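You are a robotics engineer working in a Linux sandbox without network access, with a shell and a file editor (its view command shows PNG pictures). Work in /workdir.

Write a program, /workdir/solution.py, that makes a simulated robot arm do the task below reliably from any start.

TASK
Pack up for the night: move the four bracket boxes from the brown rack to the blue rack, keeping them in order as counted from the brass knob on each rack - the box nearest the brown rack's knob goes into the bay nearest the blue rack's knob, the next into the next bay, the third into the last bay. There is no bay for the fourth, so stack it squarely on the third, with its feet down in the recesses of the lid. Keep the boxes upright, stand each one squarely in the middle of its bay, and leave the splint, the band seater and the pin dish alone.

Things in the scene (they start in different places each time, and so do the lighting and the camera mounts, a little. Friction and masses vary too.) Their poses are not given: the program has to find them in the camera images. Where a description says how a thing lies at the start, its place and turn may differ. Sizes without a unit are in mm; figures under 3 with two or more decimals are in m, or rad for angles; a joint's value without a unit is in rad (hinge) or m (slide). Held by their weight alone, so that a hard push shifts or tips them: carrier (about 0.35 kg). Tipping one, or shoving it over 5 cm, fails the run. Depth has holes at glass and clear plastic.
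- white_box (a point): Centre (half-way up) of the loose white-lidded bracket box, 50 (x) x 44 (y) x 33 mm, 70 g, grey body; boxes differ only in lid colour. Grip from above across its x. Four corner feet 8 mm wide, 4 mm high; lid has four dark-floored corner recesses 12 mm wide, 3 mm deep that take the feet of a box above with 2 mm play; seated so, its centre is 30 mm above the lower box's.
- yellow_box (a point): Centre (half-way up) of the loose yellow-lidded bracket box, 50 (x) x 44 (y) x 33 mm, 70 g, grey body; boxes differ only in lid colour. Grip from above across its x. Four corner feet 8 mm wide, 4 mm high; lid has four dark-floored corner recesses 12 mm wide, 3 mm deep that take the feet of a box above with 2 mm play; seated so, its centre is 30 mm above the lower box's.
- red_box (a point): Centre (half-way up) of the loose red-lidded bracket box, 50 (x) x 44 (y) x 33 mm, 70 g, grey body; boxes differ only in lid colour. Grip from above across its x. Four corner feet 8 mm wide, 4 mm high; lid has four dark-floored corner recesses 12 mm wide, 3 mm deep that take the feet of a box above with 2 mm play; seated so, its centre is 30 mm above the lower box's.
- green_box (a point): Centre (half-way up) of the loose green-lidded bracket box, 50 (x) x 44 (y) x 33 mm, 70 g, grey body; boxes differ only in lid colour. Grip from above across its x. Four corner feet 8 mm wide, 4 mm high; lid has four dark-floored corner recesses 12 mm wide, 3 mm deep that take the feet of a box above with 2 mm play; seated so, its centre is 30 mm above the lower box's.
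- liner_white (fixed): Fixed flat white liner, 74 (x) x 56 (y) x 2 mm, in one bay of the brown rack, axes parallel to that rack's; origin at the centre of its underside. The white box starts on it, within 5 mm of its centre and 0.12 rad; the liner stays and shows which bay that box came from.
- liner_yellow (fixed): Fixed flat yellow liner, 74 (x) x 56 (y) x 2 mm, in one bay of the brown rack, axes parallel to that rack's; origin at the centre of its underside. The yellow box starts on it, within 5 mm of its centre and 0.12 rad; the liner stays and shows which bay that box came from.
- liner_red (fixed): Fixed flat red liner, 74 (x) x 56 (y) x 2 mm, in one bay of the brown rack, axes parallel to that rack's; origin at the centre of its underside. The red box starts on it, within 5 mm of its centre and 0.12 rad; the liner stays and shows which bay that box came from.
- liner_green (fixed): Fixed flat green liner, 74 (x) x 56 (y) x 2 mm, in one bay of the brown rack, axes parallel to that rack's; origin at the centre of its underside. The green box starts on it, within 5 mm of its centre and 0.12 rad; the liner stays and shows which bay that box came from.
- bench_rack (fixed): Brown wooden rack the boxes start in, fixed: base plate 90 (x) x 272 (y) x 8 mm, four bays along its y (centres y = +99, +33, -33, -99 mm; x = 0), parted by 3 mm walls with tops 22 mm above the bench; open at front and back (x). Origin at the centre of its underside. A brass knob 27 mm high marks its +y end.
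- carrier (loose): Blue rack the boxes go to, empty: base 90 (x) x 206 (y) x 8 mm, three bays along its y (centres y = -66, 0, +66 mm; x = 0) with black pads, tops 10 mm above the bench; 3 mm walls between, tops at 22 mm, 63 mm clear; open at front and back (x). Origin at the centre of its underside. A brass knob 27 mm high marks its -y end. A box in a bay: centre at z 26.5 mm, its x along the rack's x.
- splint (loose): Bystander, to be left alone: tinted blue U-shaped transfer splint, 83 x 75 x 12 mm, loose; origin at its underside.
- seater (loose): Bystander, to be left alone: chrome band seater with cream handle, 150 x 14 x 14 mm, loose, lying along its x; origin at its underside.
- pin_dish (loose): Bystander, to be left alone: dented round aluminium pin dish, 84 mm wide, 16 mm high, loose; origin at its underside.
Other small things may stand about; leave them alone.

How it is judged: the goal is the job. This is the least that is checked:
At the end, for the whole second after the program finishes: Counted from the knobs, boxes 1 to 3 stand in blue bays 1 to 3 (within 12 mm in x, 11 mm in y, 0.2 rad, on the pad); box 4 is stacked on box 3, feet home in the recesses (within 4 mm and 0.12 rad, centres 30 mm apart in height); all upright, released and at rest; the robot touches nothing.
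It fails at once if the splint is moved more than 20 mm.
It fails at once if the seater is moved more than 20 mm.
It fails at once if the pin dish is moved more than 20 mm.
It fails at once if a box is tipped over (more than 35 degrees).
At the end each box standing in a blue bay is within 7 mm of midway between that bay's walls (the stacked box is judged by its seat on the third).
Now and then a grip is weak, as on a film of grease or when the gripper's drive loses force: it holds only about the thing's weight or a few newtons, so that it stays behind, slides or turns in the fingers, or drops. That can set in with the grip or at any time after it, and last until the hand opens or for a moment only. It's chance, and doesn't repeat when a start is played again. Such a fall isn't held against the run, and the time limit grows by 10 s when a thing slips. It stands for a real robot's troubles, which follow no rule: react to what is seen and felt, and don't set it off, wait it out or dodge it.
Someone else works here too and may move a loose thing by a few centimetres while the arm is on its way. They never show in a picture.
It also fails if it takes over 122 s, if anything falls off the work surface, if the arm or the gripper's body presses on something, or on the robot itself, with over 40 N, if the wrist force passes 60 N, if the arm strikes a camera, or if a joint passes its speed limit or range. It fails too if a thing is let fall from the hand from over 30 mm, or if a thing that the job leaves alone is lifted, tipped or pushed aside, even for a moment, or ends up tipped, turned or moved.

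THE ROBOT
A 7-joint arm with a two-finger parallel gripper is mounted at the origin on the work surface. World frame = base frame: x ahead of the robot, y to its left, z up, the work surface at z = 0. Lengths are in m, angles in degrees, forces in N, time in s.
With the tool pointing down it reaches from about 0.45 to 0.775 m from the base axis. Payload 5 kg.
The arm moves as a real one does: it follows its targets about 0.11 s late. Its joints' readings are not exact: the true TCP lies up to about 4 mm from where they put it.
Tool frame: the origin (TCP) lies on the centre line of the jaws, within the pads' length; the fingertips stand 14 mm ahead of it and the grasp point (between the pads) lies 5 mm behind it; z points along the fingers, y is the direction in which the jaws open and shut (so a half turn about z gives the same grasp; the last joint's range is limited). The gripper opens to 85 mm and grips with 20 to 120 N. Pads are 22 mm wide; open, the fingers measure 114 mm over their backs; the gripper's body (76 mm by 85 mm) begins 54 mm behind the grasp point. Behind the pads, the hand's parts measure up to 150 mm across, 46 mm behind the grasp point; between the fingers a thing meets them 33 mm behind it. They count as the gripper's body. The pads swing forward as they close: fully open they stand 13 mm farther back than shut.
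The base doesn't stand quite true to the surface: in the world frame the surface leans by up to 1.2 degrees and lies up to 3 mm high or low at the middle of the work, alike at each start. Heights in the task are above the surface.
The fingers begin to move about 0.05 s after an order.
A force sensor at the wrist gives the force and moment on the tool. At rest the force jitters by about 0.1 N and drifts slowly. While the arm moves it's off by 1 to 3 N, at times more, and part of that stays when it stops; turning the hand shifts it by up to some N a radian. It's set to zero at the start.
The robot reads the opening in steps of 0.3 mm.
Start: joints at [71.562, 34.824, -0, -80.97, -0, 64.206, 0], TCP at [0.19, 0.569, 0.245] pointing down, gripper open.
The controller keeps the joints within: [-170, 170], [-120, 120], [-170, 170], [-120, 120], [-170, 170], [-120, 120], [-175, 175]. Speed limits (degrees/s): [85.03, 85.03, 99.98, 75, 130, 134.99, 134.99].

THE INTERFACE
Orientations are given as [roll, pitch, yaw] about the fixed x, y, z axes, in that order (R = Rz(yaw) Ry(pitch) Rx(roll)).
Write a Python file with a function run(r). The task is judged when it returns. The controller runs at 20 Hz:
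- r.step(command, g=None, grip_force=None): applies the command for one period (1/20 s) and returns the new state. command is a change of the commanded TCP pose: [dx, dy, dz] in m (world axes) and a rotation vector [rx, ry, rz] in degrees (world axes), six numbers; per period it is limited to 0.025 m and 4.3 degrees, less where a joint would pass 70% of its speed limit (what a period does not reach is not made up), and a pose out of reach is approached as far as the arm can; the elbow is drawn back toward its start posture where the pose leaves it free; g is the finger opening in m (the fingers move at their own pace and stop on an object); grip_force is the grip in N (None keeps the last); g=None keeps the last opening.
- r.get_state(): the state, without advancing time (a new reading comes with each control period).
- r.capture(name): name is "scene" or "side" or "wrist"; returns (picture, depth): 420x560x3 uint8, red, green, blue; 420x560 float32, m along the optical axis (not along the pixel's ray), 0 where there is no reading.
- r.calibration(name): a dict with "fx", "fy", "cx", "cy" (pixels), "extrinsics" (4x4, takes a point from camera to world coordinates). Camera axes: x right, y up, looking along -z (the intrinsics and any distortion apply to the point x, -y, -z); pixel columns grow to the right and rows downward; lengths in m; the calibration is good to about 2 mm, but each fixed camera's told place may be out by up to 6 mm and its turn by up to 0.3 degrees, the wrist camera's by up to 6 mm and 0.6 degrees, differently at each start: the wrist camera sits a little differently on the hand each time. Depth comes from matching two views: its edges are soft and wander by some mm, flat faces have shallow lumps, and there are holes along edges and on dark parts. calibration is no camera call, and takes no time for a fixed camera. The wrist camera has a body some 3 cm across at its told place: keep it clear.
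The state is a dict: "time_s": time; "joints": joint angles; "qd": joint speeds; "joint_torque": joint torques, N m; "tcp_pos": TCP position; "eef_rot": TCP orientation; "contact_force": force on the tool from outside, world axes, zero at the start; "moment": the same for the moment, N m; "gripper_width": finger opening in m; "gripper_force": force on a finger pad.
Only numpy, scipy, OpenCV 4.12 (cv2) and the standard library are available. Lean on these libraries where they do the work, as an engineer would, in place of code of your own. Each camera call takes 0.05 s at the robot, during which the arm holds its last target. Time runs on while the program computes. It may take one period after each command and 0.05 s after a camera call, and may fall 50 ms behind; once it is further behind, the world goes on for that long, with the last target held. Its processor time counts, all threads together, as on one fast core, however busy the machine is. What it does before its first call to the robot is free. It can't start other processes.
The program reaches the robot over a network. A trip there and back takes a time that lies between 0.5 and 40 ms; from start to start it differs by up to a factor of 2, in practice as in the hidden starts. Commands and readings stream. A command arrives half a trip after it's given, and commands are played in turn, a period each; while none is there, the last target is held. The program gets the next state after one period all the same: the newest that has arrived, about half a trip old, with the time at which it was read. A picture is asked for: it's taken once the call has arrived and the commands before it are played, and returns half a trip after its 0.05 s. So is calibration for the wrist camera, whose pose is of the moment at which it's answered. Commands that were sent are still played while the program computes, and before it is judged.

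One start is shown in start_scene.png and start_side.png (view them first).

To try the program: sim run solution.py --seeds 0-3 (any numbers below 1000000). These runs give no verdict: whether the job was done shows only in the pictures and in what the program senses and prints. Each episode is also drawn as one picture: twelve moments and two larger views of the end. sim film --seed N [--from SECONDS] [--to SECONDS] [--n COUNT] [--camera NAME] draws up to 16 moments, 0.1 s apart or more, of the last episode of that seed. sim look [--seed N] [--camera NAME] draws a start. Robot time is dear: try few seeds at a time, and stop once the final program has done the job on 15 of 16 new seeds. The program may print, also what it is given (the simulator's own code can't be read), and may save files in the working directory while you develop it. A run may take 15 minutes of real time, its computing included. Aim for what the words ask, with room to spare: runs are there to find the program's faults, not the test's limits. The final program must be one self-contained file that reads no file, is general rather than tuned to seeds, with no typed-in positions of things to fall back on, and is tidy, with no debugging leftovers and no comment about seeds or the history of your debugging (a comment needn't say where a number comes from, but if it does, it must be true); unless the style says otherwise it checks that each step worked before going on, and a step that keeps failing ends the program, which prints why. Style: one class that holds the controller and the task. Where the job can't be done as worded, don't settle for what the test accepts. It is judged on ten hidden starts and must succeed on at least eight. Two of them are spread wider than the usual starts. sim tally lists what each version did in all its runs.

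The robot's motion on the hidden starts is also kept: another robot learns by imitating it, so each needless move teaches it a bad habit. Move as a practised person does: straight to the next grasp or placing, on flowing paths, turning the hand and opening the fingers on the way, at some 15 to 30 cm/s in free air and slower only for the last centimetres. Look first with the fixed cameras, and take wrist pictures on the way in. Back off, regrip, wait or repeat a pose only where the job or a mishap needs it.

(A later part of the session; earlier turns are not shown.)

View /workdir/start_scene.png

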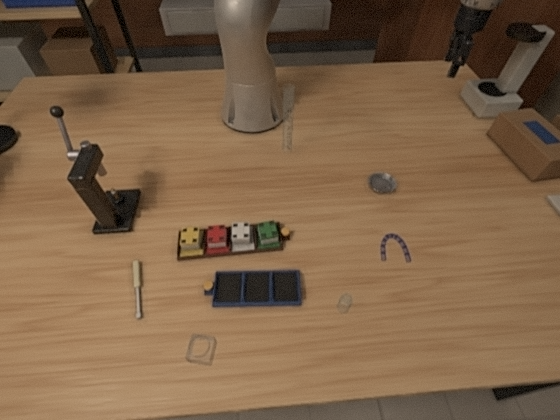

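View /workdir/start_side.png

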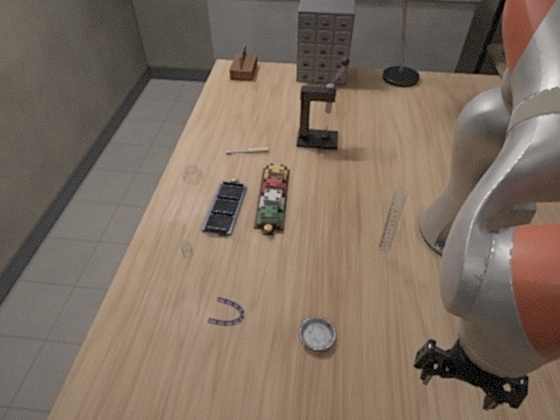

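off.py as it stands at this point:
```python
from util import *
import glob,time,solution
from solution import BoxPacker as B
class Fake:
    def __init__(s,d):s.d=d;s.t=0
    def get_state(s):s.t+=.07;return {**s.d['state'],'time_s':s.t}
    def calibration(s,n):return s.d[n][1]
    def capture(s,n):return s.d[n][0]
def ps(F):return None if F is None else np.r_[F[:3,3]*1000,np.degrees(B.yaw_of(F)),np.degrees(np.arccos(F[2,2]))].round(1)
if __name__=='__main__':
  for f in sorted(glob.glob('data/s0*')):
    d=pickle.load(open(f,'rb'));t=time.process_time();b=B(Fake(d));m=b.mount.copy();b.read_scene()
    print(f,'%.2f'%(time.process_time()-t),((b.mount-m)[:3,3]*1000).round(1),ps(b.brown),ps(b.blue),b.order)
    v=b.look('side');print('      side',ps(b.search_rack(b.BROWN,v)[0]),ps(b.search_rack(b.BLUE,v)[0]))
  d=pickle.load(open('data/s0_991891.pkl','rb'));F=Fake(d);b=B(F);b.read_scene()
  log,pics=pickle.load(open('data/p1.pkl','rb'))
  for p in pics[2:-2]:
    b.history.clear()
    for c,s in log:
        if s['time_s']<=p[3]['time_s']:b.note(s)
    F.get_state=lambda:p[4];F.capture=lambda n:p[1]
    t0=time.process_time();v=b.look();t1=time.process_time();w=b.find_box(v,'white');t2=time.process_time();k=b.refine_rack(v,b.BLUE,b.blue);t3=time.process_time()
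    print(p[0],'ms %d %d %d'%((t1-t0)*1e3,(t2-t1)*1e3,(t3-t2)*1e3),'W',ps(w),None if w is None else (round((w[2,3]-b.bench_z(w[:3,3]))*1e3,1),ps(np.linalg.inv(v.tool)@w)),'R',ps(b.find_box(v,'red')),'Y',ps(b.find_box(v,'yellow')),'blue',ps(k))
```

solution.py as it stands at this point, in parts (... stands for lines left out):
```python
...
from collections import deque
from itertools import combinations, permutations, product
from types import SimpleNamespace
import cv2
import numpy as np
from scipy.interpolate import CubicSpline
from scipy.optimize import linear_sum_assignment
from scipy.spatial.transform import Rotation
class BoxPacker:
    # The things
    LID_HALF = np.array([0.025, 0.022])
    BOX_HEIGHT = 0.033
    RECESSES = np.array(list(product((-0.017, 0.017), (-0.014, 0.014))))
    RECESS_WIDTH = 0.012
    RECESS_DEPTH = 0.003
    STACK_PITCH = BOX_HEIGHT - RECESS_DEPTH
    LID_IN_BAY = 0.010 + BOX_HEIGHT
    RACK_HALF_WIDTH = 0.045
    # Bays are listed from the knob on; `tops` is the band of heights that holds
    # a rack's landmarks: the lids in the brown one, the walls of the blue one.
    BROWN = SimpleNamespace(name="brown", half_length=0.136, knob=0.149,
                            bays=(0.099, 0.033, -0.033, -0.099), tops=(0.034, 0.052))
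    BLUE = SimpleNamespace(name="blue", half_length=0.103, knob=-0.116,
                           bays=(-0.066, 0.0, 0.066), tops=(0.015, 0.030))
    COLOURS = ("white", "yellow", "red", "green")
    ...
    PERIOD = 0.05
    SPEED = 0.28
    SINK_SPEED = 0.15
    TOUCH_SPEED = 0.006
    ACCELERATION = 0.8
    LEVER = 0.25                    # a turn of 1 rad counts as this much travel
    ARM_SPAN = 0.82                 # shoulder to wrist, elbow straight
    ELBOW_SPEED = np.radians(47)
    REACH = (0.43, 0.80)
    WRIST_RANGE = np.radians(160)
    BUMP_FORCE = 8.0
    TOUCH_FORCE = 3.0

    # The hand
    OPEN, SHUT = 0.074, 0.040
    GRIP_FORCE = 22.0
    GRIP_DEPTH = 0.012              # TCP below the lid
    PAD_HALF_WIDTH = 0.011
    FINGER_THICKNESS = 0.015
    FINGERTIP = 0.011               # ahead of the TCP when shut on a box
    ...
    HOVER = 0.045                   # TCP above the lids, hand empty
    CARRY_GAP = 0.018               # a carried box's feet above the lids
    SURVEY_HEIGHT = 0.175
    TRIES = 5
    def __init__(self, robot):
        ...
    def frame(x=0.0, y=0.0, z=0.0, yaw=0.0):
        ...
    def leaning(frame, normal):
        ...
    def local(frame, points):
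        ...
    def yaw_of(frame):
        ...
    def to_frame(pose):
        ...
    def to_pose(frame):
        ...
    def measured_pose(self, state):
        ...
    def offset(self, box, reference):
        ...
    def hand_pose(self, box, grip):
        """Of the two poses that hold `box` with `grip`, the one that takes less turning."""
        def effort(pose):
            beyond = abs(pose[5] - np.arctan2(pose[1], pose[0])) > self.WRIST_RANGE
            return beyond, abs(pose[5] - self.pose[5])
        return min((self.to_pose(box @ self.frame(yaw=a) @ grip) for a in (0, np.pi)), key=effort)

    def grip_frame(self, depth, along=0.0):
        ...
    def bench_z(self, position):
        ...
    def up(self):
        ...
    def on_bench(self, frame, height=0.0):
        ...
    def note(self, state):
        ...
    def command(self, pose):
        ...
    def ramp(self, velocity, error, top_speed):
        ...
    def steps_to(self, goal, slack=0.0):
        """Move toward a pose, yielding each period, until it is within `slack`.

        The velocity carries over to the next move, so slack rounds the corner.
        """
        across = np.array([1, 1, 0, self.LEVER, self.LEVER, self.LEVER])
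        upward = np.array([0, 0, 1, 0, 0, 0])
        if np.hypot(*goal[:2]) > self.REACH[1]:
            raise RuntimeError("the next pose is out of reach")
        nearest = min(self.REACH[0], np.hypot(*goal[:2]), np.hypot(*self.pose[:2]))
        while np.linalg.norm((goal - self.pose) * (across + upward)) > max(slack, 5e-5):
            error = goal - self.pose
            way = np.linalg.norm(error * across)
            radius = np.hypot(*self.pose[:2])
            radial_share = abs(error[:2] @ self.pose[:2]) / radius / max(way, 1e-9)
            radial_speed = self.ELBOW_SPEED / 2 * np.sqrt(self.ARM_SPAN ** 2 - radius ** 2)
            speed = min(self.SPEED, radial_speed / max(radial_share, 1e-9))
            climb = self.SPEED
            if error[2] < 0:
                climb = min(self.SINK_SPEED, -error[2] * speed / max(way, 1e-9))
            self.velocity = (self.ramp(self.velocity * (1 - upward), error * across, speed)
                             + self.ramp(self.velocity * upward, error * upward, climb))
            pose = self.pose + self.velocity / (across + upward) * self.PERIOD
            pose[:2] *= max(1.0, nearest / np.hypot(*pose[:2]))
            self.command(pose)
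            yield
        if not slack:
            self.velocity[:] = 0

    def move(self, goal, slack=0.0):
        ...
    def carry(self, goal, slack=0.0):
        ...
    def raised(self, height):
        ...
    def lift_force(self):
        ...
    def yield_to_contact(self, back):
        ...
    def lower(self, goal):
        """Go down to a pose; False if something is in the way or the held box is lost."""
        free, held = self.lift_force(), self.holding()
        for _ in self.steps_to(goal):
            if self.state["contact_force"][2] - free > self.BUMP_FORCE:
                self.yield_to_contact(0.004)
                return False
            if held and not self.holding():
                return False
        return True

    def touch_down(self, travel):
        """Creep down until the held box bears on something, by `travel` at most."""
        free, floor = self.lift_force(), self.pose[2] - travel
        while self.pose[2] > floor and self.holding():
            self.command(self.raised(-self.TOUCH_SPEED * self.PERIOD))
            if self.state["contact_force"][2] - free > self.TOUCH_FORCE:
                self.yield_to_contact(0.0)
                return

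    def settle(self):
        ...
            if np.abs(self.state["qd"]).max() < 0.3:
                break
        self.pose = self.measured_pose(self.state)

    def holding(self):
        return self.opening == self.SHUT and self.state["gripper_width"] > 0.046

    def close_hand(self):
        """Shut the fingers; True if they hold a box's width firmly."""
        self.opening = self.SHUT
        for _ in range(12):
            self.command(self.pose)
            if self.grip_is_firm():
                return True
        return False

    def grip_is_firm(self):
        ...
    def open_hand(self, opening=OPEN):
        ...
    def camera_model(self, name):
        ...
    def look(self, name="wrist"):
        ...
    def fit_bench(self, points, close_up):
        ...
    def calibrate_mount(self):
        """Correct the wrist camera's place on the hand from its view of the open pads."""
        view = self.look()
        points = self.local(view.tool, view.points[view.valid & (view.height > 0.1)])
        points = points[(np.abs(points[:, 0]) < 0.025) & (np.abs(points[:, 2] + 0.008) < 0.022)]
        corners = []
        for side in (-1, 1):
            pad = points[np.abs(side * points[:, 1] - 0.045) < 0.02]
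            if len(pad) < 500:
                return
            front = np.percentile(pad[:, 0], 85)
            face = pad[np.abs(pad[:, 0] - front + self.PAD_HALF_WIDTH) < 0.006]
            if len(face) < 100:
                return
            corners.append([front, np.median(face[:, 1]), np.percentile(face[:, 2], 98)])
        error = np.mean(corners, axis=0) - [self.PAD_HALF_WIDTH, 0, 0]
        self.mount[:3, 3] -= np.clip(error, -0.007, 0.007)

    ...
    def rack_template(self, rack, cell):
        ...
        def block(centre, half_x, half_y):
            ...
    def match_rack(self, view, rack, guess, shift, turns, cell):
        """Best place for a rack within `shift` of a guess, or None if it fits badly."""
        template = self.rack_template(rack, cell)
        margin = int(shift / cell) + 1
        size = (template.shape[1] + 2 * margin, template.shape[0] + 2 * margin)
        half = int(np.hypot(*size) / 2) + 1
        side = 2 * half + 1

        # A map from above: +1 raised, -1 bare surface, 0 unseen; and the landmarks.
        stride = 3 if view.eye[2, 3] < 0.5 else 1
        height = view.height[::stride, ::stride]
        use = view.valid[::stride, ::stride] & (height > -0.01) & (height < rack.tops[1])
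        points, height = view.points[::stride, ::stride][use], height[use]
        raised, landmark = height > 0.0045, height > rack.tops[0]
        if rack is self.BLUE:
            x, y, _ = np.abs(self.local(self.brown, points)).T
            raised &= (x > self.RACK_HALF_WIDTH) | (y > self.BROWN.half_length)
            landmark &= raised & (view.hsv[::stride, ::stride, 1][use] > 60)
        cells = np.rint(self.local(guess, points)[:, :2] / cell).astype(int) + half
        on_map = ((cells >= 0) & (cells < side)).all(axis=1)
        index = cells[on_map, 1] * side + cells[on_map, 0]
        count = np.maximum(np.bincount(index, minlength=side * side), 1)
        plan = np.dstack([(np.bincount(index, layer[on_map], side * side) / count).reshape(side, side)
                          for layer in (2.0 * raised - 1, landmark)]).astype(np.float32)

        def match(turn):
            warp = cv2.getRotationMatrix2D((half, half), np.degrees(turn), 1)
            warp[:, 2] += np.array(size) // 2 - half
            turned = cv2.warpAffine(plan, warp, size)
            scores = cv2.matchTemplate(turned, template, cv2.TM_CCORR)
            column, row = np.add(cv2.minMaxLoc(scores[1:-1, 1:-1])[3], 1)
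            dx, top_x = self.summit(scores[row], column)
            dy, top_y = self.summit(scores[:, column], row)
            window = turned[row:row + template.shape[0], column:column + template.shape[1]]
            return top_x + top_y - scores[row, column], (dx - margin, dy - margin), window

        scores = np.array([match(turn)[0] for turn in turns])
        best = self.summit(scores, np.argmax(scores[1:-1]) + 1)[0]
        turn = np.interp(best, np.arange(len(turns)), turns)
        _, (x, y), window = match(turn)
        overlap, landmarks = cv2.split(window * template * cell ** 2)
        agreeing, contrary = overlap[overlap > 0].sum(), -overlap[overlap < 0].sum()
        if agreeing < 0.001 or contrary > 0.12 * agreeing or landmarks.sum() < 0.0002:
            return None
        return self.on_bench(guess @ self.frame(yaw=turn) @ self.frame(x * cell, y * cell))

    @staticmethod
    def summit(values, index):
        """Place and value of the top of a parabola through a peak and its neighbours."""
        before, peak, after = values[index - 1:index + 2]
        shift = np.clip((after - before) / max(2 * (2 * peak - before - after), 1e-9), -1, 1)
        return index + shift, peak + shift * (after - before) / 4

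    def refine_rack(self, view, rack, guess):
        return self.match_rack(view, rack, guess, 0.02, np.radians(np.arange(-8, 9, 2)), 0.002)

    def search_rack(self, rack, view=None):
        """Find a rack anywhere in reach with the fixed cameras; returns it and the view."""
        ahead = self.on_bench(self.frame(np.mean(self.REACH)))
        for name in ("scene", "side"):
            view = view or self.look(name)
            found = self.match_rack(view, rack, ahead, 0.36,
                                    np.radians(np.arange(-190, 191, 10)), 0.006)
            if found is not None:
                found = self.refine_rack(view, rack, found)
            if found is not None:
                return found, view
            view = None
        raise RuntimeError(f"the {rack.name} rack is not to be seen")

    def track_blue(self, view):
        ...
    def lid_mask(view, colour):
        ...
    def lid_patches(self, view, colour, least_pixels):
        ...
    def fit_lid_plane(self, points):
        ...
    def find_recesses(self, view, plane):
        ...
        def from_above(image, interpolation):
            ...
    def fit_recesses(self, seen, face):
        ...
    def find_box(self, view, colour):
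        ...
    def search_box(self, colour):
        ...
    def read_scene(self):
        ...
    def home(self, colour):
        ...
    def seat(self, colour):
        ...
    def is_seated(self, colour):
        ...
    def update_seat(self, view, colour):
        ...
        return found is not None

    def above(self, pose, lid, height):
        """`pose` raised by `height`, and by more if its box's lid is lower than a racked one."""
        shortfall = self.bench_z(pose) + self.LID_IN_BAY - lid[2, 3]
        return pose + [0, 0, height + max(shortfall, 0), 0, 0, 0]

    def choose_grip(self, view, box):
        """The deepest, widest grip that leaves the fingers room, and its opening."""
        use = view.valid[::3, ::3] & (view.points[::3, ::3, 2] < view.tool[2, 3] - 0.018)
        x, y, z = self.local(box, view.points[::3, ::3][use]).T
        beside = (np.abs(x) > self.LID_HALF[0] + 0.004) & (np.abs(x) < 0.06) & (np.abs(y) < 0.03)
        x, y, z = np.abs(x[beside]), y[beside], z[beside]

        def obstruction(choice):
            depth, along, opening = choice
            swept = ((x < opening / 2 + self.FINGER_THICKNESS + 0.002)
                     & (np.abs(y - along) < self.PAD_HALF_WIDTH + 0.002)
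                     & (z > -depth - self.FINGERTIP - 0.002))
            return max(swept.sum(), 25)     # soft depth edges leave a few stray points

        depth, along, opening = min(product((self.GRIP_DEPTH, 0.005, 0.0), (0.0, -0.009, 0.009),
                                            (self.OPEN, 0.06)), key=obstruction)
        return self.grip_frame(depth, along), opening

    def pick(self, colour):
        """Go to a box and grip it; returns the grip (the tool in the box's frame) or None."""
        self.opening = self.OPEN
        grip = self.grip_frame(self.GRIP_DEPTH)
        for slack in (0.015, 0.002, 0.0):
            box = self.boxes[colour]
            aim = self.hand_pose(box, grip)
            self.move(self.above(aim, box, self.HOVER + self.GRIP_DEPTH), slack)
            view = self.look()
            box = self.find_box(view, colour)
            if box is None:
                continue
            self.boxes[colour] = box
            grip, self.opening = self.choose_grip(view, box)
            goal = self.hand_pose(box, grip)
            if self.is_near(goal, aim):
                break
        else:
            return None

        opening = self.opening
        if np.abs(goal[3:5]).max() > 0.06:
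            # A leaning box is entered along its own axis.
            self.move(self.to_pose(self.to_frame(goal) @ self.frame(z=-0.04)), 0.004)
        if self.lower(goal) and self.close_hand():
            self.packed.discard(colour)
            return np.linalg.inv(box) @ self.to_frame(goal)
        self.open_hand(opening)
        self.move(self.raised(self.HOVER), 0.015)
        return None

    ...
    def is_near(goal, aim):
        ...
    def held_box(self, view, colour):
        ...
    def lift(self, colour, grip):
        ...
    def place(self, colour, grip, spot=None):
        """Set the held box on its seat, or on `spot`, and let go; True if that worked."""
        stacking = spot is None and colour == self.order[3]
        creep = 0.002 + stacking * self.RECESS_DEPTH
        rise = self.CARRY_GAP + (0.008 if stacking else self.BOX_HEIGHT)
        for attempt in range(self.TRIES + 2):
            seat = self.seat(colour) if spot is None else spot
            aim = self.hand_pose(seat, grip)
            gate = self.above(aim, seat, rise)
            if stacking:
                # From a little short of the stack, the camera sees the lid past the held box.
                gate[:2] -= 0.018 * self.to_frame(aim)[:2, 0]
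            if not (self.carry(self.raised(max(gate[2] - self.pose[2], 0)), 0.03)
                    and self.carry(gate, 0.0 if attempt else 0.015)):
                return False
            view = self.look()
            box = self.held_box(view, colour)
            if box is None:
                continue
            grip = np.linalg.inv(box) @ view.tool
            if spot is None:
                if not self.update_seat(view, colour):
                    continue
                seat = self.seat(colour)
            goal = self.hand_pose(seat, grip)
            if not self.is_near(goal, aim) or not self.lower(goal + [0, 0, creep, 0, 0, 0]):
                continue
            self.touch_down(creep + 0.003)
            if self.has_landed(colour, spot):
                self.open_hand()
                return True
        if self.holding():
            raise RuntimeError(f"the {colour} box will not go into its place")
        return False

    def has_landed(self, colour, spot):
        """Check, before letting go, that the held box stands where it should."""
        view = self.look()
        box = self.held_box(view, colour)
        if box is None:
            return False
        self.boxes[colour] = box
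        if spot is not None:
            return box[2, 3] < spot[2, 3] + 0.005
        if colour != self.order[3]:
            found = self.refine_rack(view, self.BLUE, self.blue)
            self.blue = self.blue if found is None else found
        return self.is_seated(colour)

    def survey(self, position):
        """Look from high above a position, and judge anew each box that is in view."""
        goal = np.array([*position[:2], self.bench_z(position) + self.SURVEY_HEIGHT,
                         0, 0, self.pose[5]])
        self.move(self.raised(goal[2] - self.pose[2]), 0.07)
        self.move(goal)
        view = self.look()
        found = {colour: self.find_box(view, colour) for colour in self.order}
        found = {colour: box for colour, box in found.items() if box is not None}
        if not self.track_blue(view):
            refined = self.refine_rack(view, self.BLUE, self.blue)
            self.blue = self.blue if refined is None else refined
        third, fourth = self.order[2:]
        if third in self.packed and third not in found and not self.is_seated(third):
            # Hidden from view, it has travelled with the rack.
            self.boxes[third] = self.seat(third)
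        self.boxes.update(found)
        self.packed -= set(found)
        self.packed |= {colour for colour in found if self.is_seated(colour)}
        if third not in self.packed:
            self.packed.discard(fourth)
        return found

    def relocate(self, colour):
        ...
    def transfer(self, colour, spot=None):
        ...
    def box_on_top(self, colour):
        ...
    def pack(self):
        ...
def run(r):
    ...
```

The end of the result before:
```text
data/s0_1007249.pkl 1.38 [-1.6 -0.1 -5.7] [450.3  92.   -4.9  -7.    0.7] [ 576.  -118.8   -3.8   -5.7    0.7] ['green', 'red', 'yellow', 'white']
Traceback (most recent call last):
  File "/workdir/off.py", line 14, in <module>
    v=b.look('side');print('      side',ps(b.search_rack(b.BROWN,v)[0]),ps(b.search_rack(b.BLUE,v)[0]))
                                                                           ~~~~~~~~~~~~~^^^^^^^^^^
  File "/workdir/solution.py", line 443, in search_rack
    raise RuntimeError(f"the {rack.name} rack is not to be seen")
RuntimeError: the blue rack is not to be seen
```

```bash
cd /workdir; sed 's/^        if agreeing < 0.001/        print("    ",rack.name,cell,"%.4f %.3f %.5f"%(agreeing,contrary\/agreeing,landmarks.sum()),(guess @ self.frame(yaw=turn) @ self.frame(x * cell, y * cell))[:2,3],round(np.degrees(turn)))\n&/' solution.py > dbg.py; cat > a3.py <<'E'
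from off import *
import dbg,cProfile
for f in sorted(glob.glob('data/s0*')):
    d=pickle.load(open(f,'rb'));b=dbg.BoxPacker(Fake(d));m=b.mount.copy()
    try:
        b.read_scene();print(f,((b.mount-m)[:3,3]*1000).round(1),b.order)
        v=b.look('side');b.search_rack(b.BLUE,v)
    except RuntimeError as e:print(e)
b=B(Fake(d));cProfile.run('b.read_scene()',sort='tottime')
E
python3 a3.py | head -90
```

```text
     brown 0.006 0.0214 0.018 0.00727 [0.4482 0.0923] -7
     brown 0.002 0.0088 0.014 0.00299 [0.4503 0.092 ] 0
     blue 0.006 0.0175 0.035 0.00073 [ 0.5754 -0.1202] -6
     blue 0.002 0.0095 0.017 0.00032 [ 0.576  -0.1188] 0
data/s0_1007249.pkl [-1.6 -0.1 -5.7] ['green', 'red', 'yellow', 'white']
     blue 0.006 0.0164 0.042 0.00052 [ 0.5826 -0.12  ] -6
     blue 0.002 0.0050 0.062 0.00013 [ 0.5836 -0.1163] 0
     blue 0.006 0.0164 0.042 0.00052 [ 0.5826 -0.12  ] -6
     blue 0.002 0.0050 0.062 0.00013 [ 0.5836 -0.1163] 0
the blue rack is not to be seen
     brown 0.006 0.0223 0.031 0.00765 [0.6642 0.0178] 1
     brown 0.002 0.0132 0.016 0.00494 [0.6654 0.0177] 0
     blue 0.006 0.0175 0.024 0.00082 [0.5296 0.0342] -6
     blue 0.002 0.0080 0.017 0.00034 [0.5304 0.0339] 0
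data/s0_1010581.pkl [-0.8 -0.3 -1.6] ['white', 'green', 'yellow', 'red']
     blue 0.006 0.0180 0.010 0.00240 [0.533  0.0309] -6
     blue 0.002 0.0065 0.006 0.00116 [0.5328 0.0336] 0
     brown 0.006 0.0214 0.016 0.00743 [ 0.4883 -0.0224] -7
     brown 0.002 0.0093 0.009 0.00337 [ 0.4907 -0.0219] 0
     blue 0.006 0.0175 0.021 0.00079 [0.7018 0.054 ] -9
     blue 0.002 0.0116 0.011 0.00042 [0.7021 0.0542] 1
data/s0_1010785.pkl [ 4.1 -0.9 -3.2] ['red', 'white', 'green', 'yellow']
     blue 0.006 0.0174 0.018 0.00170 [0.7139 0.0515] -8
     blue 0.002 0.0063 0.024 0.00086 [0.7139 0.0534] 0
     brown 0.006 0.0217 0.014 0.00746 [0.5857 0.147 ] -5
     brown 0.002 0.0120 0.019 0.00443 [0.5871 0.1456] 0
     blue 0.006 0.0178 0.025 0.00102 [0.3945 0.1647] 4
     blue 0.002 0.0067 0.018 0.00044 [0.3955 0.1632] 1
data/s0_984684.pkl [ 0.   1.7 -2.5] ['yellow', 'green', 'white', 'red']
     blue 0.006 0.0172 0.025 0.00070 [0.4041 0.1594] 5
     blue 0.002 0.0081 0.032 0.00038 [0.4037 0.1623] 0
     brown 0.006 0.0216 0.010 0.00712 [0.4538 0.0774] -9
     brown 0.002 0.0092 0.012 0.00321 [0.456  0.0772] 0
     blue 0.006 0.0175 0.022 0.00072 [0.6276 0.0872] 2
     blue 0.002 0.0103 0.010 0.00036 [0.6278 0.088 ] 1
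data/s0_991891.pkl [ 3.  -2.1  0.6] ['white', 'red', 'yellow', 'green']
     blue 0.006 0.0174 0.026 0.00206 [0.6327 0.0848] 3
     blue 0.002 0.0069 0.015 0.00110 [0.6323 0.0872] 1
     brown 0.006 0.0222 0.021 0.00748 [0.5711 0.0431] -1
     brown 0.002 0.0112 0.013 0.00411 [0.573  0.0431] 0
     blue 0.006 0.0177 0.023 0.00082 [0.7093 0.0954] -2
     blue 0.002 0.0123 0.010 0.00073 [0.7098 0.0953] 0
data/s0_993920.pkl [-0.1 -1.9 -1.4] ['white', 'yellow', 'green', 'red']
     blue 0.006 0.0173 0.026 0.00164 [0.711  0.0937] -1
     blue 0.002 0.0071 0.021 0.00078 [0.711  0.0963] -1
     brown 0.006 0.0223 0.014 0.00759 [0.57 0.02] 8
     brown 0.002 0.0115 0.009 0.00432 [0.5723 0.0195] 0
     blue 0.006 0.0174 0.027 0.00063 [0.4104 0.1269] -1
     blue 0.002 0.0067 0.011 0.00024 [0.4109 0.1269] 0
data/s0_995545.pkl [ 2.2  4.  -5.3] ['yellow', 'white', 'green', 'red']
     blue 0.006 0.0170 0.035 0.00173 [0.4108 0.1207] -1
     blue 0.002 0.0073 0.034 0.00106 [0.4112 0.1235] 0
     brown 0.006 0.0219 0.024 0.00730 [ 0.6677 -0.0501] -3
     brown 0.002 0.0136 0.009 0.00508 [ 0.6682 -0.0496] 0
     blue 0.006 0.0175 0.024 0.00072 [0.4498 0.0912] -8
     blue 0.002 0.0071 0.010 0.00024 [0.4503 0.0917] 1
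data/s0_998486.pkl [-4.6 -1.5 -2.3] ['red', 'green', 'yellow', 'white']
     blue 0.006 0.0173 0.029 0.00192 [0.4506 0.0946] -8
     blue 0.002 0.0071 0.033 0.00094 [0.4511 0.0971] 0
         7053 function calls (7051 primitive calls) in 0.307 seconds

   Ordered by: internal time

   ncalls  tottime  percall  cumtime  percall filename:lineno(function)
      100    0.197    0.002    0.197    0.002 {matchTemplate}
        4    0.032    0.008    0.284    0.071 solution.py:375(match_rack)
       11    0.018    0.002    0.018    0.002 solution.py:100(local)
      100    0.016    0.000    0.016    0.000 {warpAffine}
      114    0.012    0.000    0.012    0.000 {method 'reduce' of 'numpy.ufunc' objects}
        1    0.006    0.006    0.006    0.006 _basic.py:76(solve)
      100    0.003    0.000    0.220    0.002 solution.py:400(match)
        2    0.002    0.001    0.002    0.001 {medianBlur}
      204    0.002    0.000    0.003    0.000 solution.py:421(summit)
        1    0.001    0.001    0.008    0.008 solution.py:336(calibrate_mount)
        1    0.001    0.001    0.307    0.307 solution.py:596(read_scene)
        2    0.001    0.001    0.016    0.008 solution.py:301(look)
      107    0.001    0.000    0.001    0.000 {method 'astype' of 'numpy.ndarray' objects}
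        8    0.001    0.000    0.001    0.000 _linalg.py:2442(lstsq)
      231    0.001    0.000    0.001    0.000 _methods.py:98(_clip)
        2    0.001    0.000    0.003    0.001 solution.py:323(fit_bench)
        4    0.001    0.000    0.001    0.000 {transform}
      100    0.001    0.000    0.001    0.000 {getRotationMatrix2D}
        2    0.001    0.000    0.001    0.000 {cvtColor}
      100    0.001    0.000    0.001    0.000 {minMaxLoc}
        4    0.001    0.000    0.001    0.000 solution.py:462(lid_mask)
       26    0.000    0.000    0.001    0.000 solution.py:362(block)
       20    0.000    0.000    0.001    0.000 numeric.py:1556(cross)
      231    0.000    0.000    0.002    0.000 fromnumeric.py:2241(clip)
      132    0.000    0.000    0.001    0.000 numeric.py:1420(normalize_axis_tuple)
        8    0.000    0.000    0.000    0.000 {split}
```

```bash
cd /workdir; cat > ed.py <<'E'
def edit(*pairs,f='/workdir/solution.py'):
    s=open(f).read()
    for a,b in pairs:
        assert s.count(a)==1,(s.count(a),a)
        s=s.replace(a,b)
    open(f,'w').write(s)
E
python3 - <<'E'
from ed import edit
edit(('landmarks.sum() < 0.0002:','landmarks.sum() < 0.012 * agreeing:'),
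('''            corners.append([front, np.median(face[:, 1]), np.percentile(face[:, 2], 98)])
''','''            inner = np.median(face[:, 1])
            tip = np.percentile(face[np.abs(face[:, 1] - inner) < 0.0008, 2], 96)
            corners.append([front, inner, tip])
'''),
('''    REACH = (0.43, 0.80)
''','''    HAND_LENGTH = 0.286             # wrist to TCP
    REACH = (0.417, 0.79)           # of the wrist, from the base axis
    MOST_LEAN = 0.2
'''),
('''        return min((self.to_pose(box @ self.frame(yaw=a) @ grip) for a in (0, np.pi)), key=effort)
''','''        return min((self.within_reach(self.to_pose(box @ self.frame(yaw=turn) @ grip))
                    for turn in (0, np.pi)), key=effort)

    def overreach(self, pose):
        """The horizontal shift that would bring the wrist back within its reach."""
        wrist = pose[:2] - self.HAND_LENGTH * self.to_frame(pose)[:2, 2]
        radius = np.hypot(*wrist)
        return wrist * (np.clip(radius, *self.REACH) / radius - 1)

    def within_reach(self, pose):
        """The pose, with the hand leaning as little as the elbow's range calls for."""
        x, y = self.overreach(pose) / self.HAND_LENGTH
        if np.hypot(x, y) > self.MOST_LEAN:
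            raise RuntimeError("the next pose is out of reach")
        frame = self.to_frame(pose)
        frame[:3, :3] = Rotation.from_rotvec([-y, x, 0]).as_matrix() @ frame[:3, :3]
        return self.to_pose(frame)
'''),
('''        if np.hypot(*goal[:2]) > self.REACH[1]:
            raise RuntimeError("the next pose is out of reach")
        nearest = min(self.REACH[0], np.hypot(*goal[:2]), np.hypot(*self.pose[:2]))
''','''        goal = np.r_[goal[:2] + self.overreach(goal), goal[2:]]
'''),
('radius = np.hypot(*self.pose[:2])\n','radius = min(np.hypot(*self.pose[:2]), self.REACH[1])\n'),
('pose[:2] *= max(1.0, nearest / np.hypot(*pose[:2]))','pose[:2] += self.overreach(pose)'),
('return np.linalg.inv(box) @ self.to_frame(goal)','return grip'),
('''            goal = self.hand_pose(seat, grip)
            if not self.is_near(goal, aim) or not self.lower(goal + [0, 0, creep, 0, 0, 0]):
                continue
            self.touch_down(creep + 0.003)
            if self.has_landed(colour, spot):
''','''            goal = self.hand_pose(seat, grip)
            lean = self.offset(self.to_frame(goal) @ np.linalg.inv(grip), seat)[2]
            goal[2] += creep + lean * self.FOOT_EDGE
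            if not (self.is_near(goal, aim) and self.lower(goal)):
                continue
            self.touch_down(creep + 0.003)
            if self.has_landed(colour, spot, lean):
'''),
('def has_landed(self, colour, spot):','def has_landed(self, colour, spot, lean):'),
('''            return False
        self.boxes[colour] = box
        if spot is not None:
''','''            return False
        tilt = np.arccos(min(box[:3, 2] @ self.up(), 1.0))
        if tilt < lean + 0.05:
            # Set down by a leaning hand, it levels out as the fingers open.
            box = self.leaning(box @ self.frame(z=-self.BOX_HEIGHT), self.up())
            box = box @ self.frame(z=self.BOX_HEIGHT - tilt * self.FOOT_EDGE)
        self.boxes[colour] = box
        if spot is not None:
'''),
('''    STACK_PITCH =''','''    FOOT_EDGE = 0.021               # a foot's outer edge, from the box's middle
    STACK_PITCH ='''),
('''        self.move(goal)
        view''','''        self.move(self.within_reach(goal))
        view'''),
)
E
cat > devtail.py <<'E'


# ---- development wrapper: records everything, changes nothing
import pickle, time
_run = run
def _ps(F): return None if F is None else [round(float(v),1) for v in np.r_[F[:3,3]*1000,np.degrees(BoxPacker.yaw_of(F)),np.degrees(np.arccos(min(1,F[2,2])))]]
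class _Rec:
    def __init__(s,r): s.r=r; s.ev=[]; s.lines=[]
    def __getattr__(s,n):
        def f(*a):
            o=getattr(s.r,n)(*a); s.ev.append((n,a,o,s.b.pose.copy() if n=='step' else None)); return o
        return f
def run(r):
    R=_Rec(r); saved={}
    def wrap(name,fmt):
        f=saved[name]=getattr(BoxPacker,name)
        def g(self,*a,**k):
            R.b=self; o=f(self,*a,**k); R.lines.append('%6.2f %s %s'%(self.state['time_s'],name,fmt(self,a,o))); return o
        setattr(BoxPacker,name,g)
    def off(s,c):
        d,t,l=s.offset(s.boxes[c],s.seat(c)); return '%s %s %.1f %.1f'%(c,(d*1000).round(1),np.degrees(t),np.degrees(l))
    wrap('read_scene',lambda s,a,o:(s.order,_ps(s.brown),_ps(s.blue)))
    wrap('find_box',lambda s,a,o:(a[1],_ps(o),None if o is None else _ps(np.linalg.inv(a[0].tool)@o)))
    wrap('refine_rack',lambda s,a,o:_ps(o))
    wrap('is_seated',lambda s,a,o:(o,off(s,a[0])))
    wrap('choose_grip',lambda s,a,o:(_ps(o[0])[:3],o[1]))
    for n in ('lower','close_hand','lift','place','touch_down'): wrap(n,lambda s,a,o:(o,(s.state['tcp_pos']*1000).round(1).tolist()))
    try: _run(R)
    finally:
        for n,f in saved.items(): setattr(BoxPacker,n,f)
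        key=int([e for e in R.ev if e[0]=='calibration'][0][2]['extrinsics'][0][3]*1e6)
        print('log',key,R.lines[2][:170] if len(R.lines)>2 else '')
        print(' | '.join(off(R.b,c) for c in R.b.order))
        open('/workdir/data/r_%d.txt'%key,'w').write('\n'.join(R.lines)+'\n')
        pickle.dump(R.ev,open('/workdir/data/r_%d.pkl'%key,'wb'))
E
cat > go.sh <<'E'
cd /workdir; cat solution.py devtail.py > dev.py; sim run dev.py --seeds $1
E
python3 off.py
```

```text
data/s0_1007249.pkl 1.36 [-1.6 -0.1 -2. ] [450.3  92.   -4.9  -7.1   0.7] [ 576.  -118.8   -3.8   -5.8    0.7] ['green', 'red', 'yellow', 'white']
      side [457.2  92.9  -4.8  -7.3   0.7] [ 583.6 -116.4   -3.7   -6.3    0.7]
data/s0_1010581.pkl 1.41 [-0.8 -0.3  4.8] [665.5  17.6   2.9   1.1   0.6] [530.5  34.1   1.7  -6.1   0.6] ['white', 'green', 'yellow', 'red']
      side [668.7  18.9   3.    1.    0.6] [532.7  33.6   1.7  -6.    0.6]
data/s0_1010785.pkl 1.20 [ 4.1 -0.9  1.7] [490.8 -21.9  -0.1  -6.9   1.1] [702.1  54.2   4.3  -7.9   1.1] ['red', 'white', 'green', 'yellow']
      side [503.  -19.7   0.1 173.2   1.1] [713.9  53.4   4.5  -7.5   1.1]
data/s0_984684.pkl 1.16 [0.  1.7 3.9] [587.1 145.5   4.9  -5.    0.9] [395.5 163.2   2.    4.6   0.9] ['yellow', 'green', 'white', 'red']
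      side [594.1 145.9   5.  175.5   0.9] [403.7 162.2   2.1   4.9   0.9]
data/s0_991891.pkl 1.34 [ 3.  -2.1  4. ] [456.   77.1  -2.8  -8.9   0.5] [627.8  88.   -1.6   3.6   0.5] ['white', 'red', 'yellow', 'green']
      side [460.3  78.8  -2.8  -8.8   0.5] [632.3  87.1  -1.6   3.7   0.5]
data/s0_993920.pkl 1.29 [-0.1 -1.9  6.6] [572.9  43.    3.8  -1.4   0.7] [709.7  95.3   5.5  -3.    0.7] ['white', 'yellow', 'green', 'red']
      side [573.7  47.2   3.9 178.    0.7] [711.   96.3   5.5  -2.3   0.7]
data/s0_995545.pkl 1.22 [2.2 4.  3.1] [572.4  19.5   0.3   7.8   0.7] [411.  127.   -1.4  -1.5   0.7] ['yellow', 'white', 'green', 'red']
      side [572.9  18.7   0.3   7.4   0.7] [411.3 123.4  -1.4  -1.4   0.7]
data/s0_998486.pkl 1.23 [-4.6 -1.5  0.2] [668.3 -49.6  -0.7  -3.5   1. ] [450.2  91.5  -3.6  -7.3   1. ] ['red', 'green', 'yellow', 'white']
      side [670.5 -41.   -0.6 176.7   1. ] [451.2  97.2  -3.5  -7.9   1. ]
high ms 31 69 47 W [478.  174.8  39.   -6.    0.4] (np.float64(42.9), array([ 64.7,   2.7, 100.9,  86.5, 179.6])) R [465.5 109.2  38.8 -10.    0.4] Y [455.   39.1  38.7  -7.8   0.4] blue [632.9  84.5  -3.    3.8   0.4]
moving ms 8 7 23 W [477.9 174.5  39.   -6.1   0.3] (np.float64(42.9), array([ 53.6,   2.6,  91. ,  86.5, 179.7])) R [465.5 109.2  38.8 -10.    0.3] Y [455.   39.   38.6  -7.7   0.3] blue [632.9  84.5  -3.1   3.8   0.3]
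moving ms 6 7 19 W [478.5 174.6  39.3  -6.    0.3] (np.float64(42.8), array([ 19.9,   3.2,  59.7,  86.5, 179.7])) R [466.1 109.   39.1 170.1   0.3] Y None blue [633.5  84.3  -2.7   3.8   0.3]
hover ms 6 7 19 W [479.  174.4  39.5 174.    0.4] (np.float64(42.9), array([ -0.6,   3.7,  40.5, -93.6, 179.6])) R [466.5 108.9  39.3 -10.2   0.4] Y None blue [633.9  83.7  -2.4   3.8   0.4]
down ms 5 7 20 W [479.4 174.5  39.6  -6.    0.3] (np.float64(42.9), array([ -0.4,   4.2, -13.7,  86.4, 179.6])) R None Y None blue None
closed ms 5 8 20 W [475.5 176.1  39.6 171.    0.4] (np.float64(42.8), array([  0.4,  -0.1, -13.4, -90.6, 179.7])) R None Y None blue None
lifted ms 6 8 20 W [475.3 176.1  93.4 171.    0.3] (np.float64(96.8), array([  0.4,  -0.1, -13.4, -90.6, 179.7])) R None Y None blue [633.6  83.8  -2.5   3.7   0.3]
moving ms 7 7 19 W [501.3 151.1  93.4 173.1   0.4] (np.float64(96.5), array([  0.4,  -0.1, -13.4, -90.6, 179.6])) R None Y None blue [633.7  84.   -2.3   3.9   0.4]
moving ms 5 7 18 W [556.1  97.9  93.4 177.5   0.3] (np.float64(95.9), array([  0.4,  -0.1, -13.4, -90.5, 179.7])) R [465.5 108.4  39.7 170.1   0.3] Y None blue [633.5  84.1  -2.1   3.9   0.3]
moving ms 4 6 17 W [ 610.6   44.6   93.3 -178.1    0.3] (np.float64(95.3), array([  0.4,  -0.1, -13.4, -90.5, 179.7])) R None Y None blue [632.6  84.   -1.9   4.    0.3]
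over ms 5 7 24 W [ 635.5   20.1   93.3 -176.1    0.3] (np.float64(94.9), array([  0.4,  -0.1, -13.4, -90.5, 179.7])) R None Y None blue [632.2  83.6  -1.7   4.    0.3]
touch ms 4 6 21 W [ 635.9   20.1   40.9 -176.1    0.4] (np.float64(42.5), array([  0.4,  -0.1, -13.5, -90.5, 179.7])) R None Y None blue [633.2  83.5  -1.8   4.    0.4]
open ms 5 9 23 W [635.8  20.3  41.5   3.9   0.4] (np.float64(42.9), array([  0.6,   0.1, -15. ,  89.5, 179.6])) R None Y None blue [633.1  83.4  -1.6   3.9   0.4]
up ms 6 7 19 W [ 635.3   20.1   41.3 -176.2    0.3] (np.float64(42.9), array([  0.4,  -0.4,  38.7, -90.4, 179.7])) R None Y None blue [632.6  83.6  -1.7   4.1   0.3]
carrier ms 5 5 17 W [ 635.4   19.7   41.5 -176.2    0.4] (np.float64(42.8), array([-62. ,  -0.4,  98.5, -90.4, 179.6])) R None Y None blue [632.8  83.6  -1.5   4.1   0.4]
```

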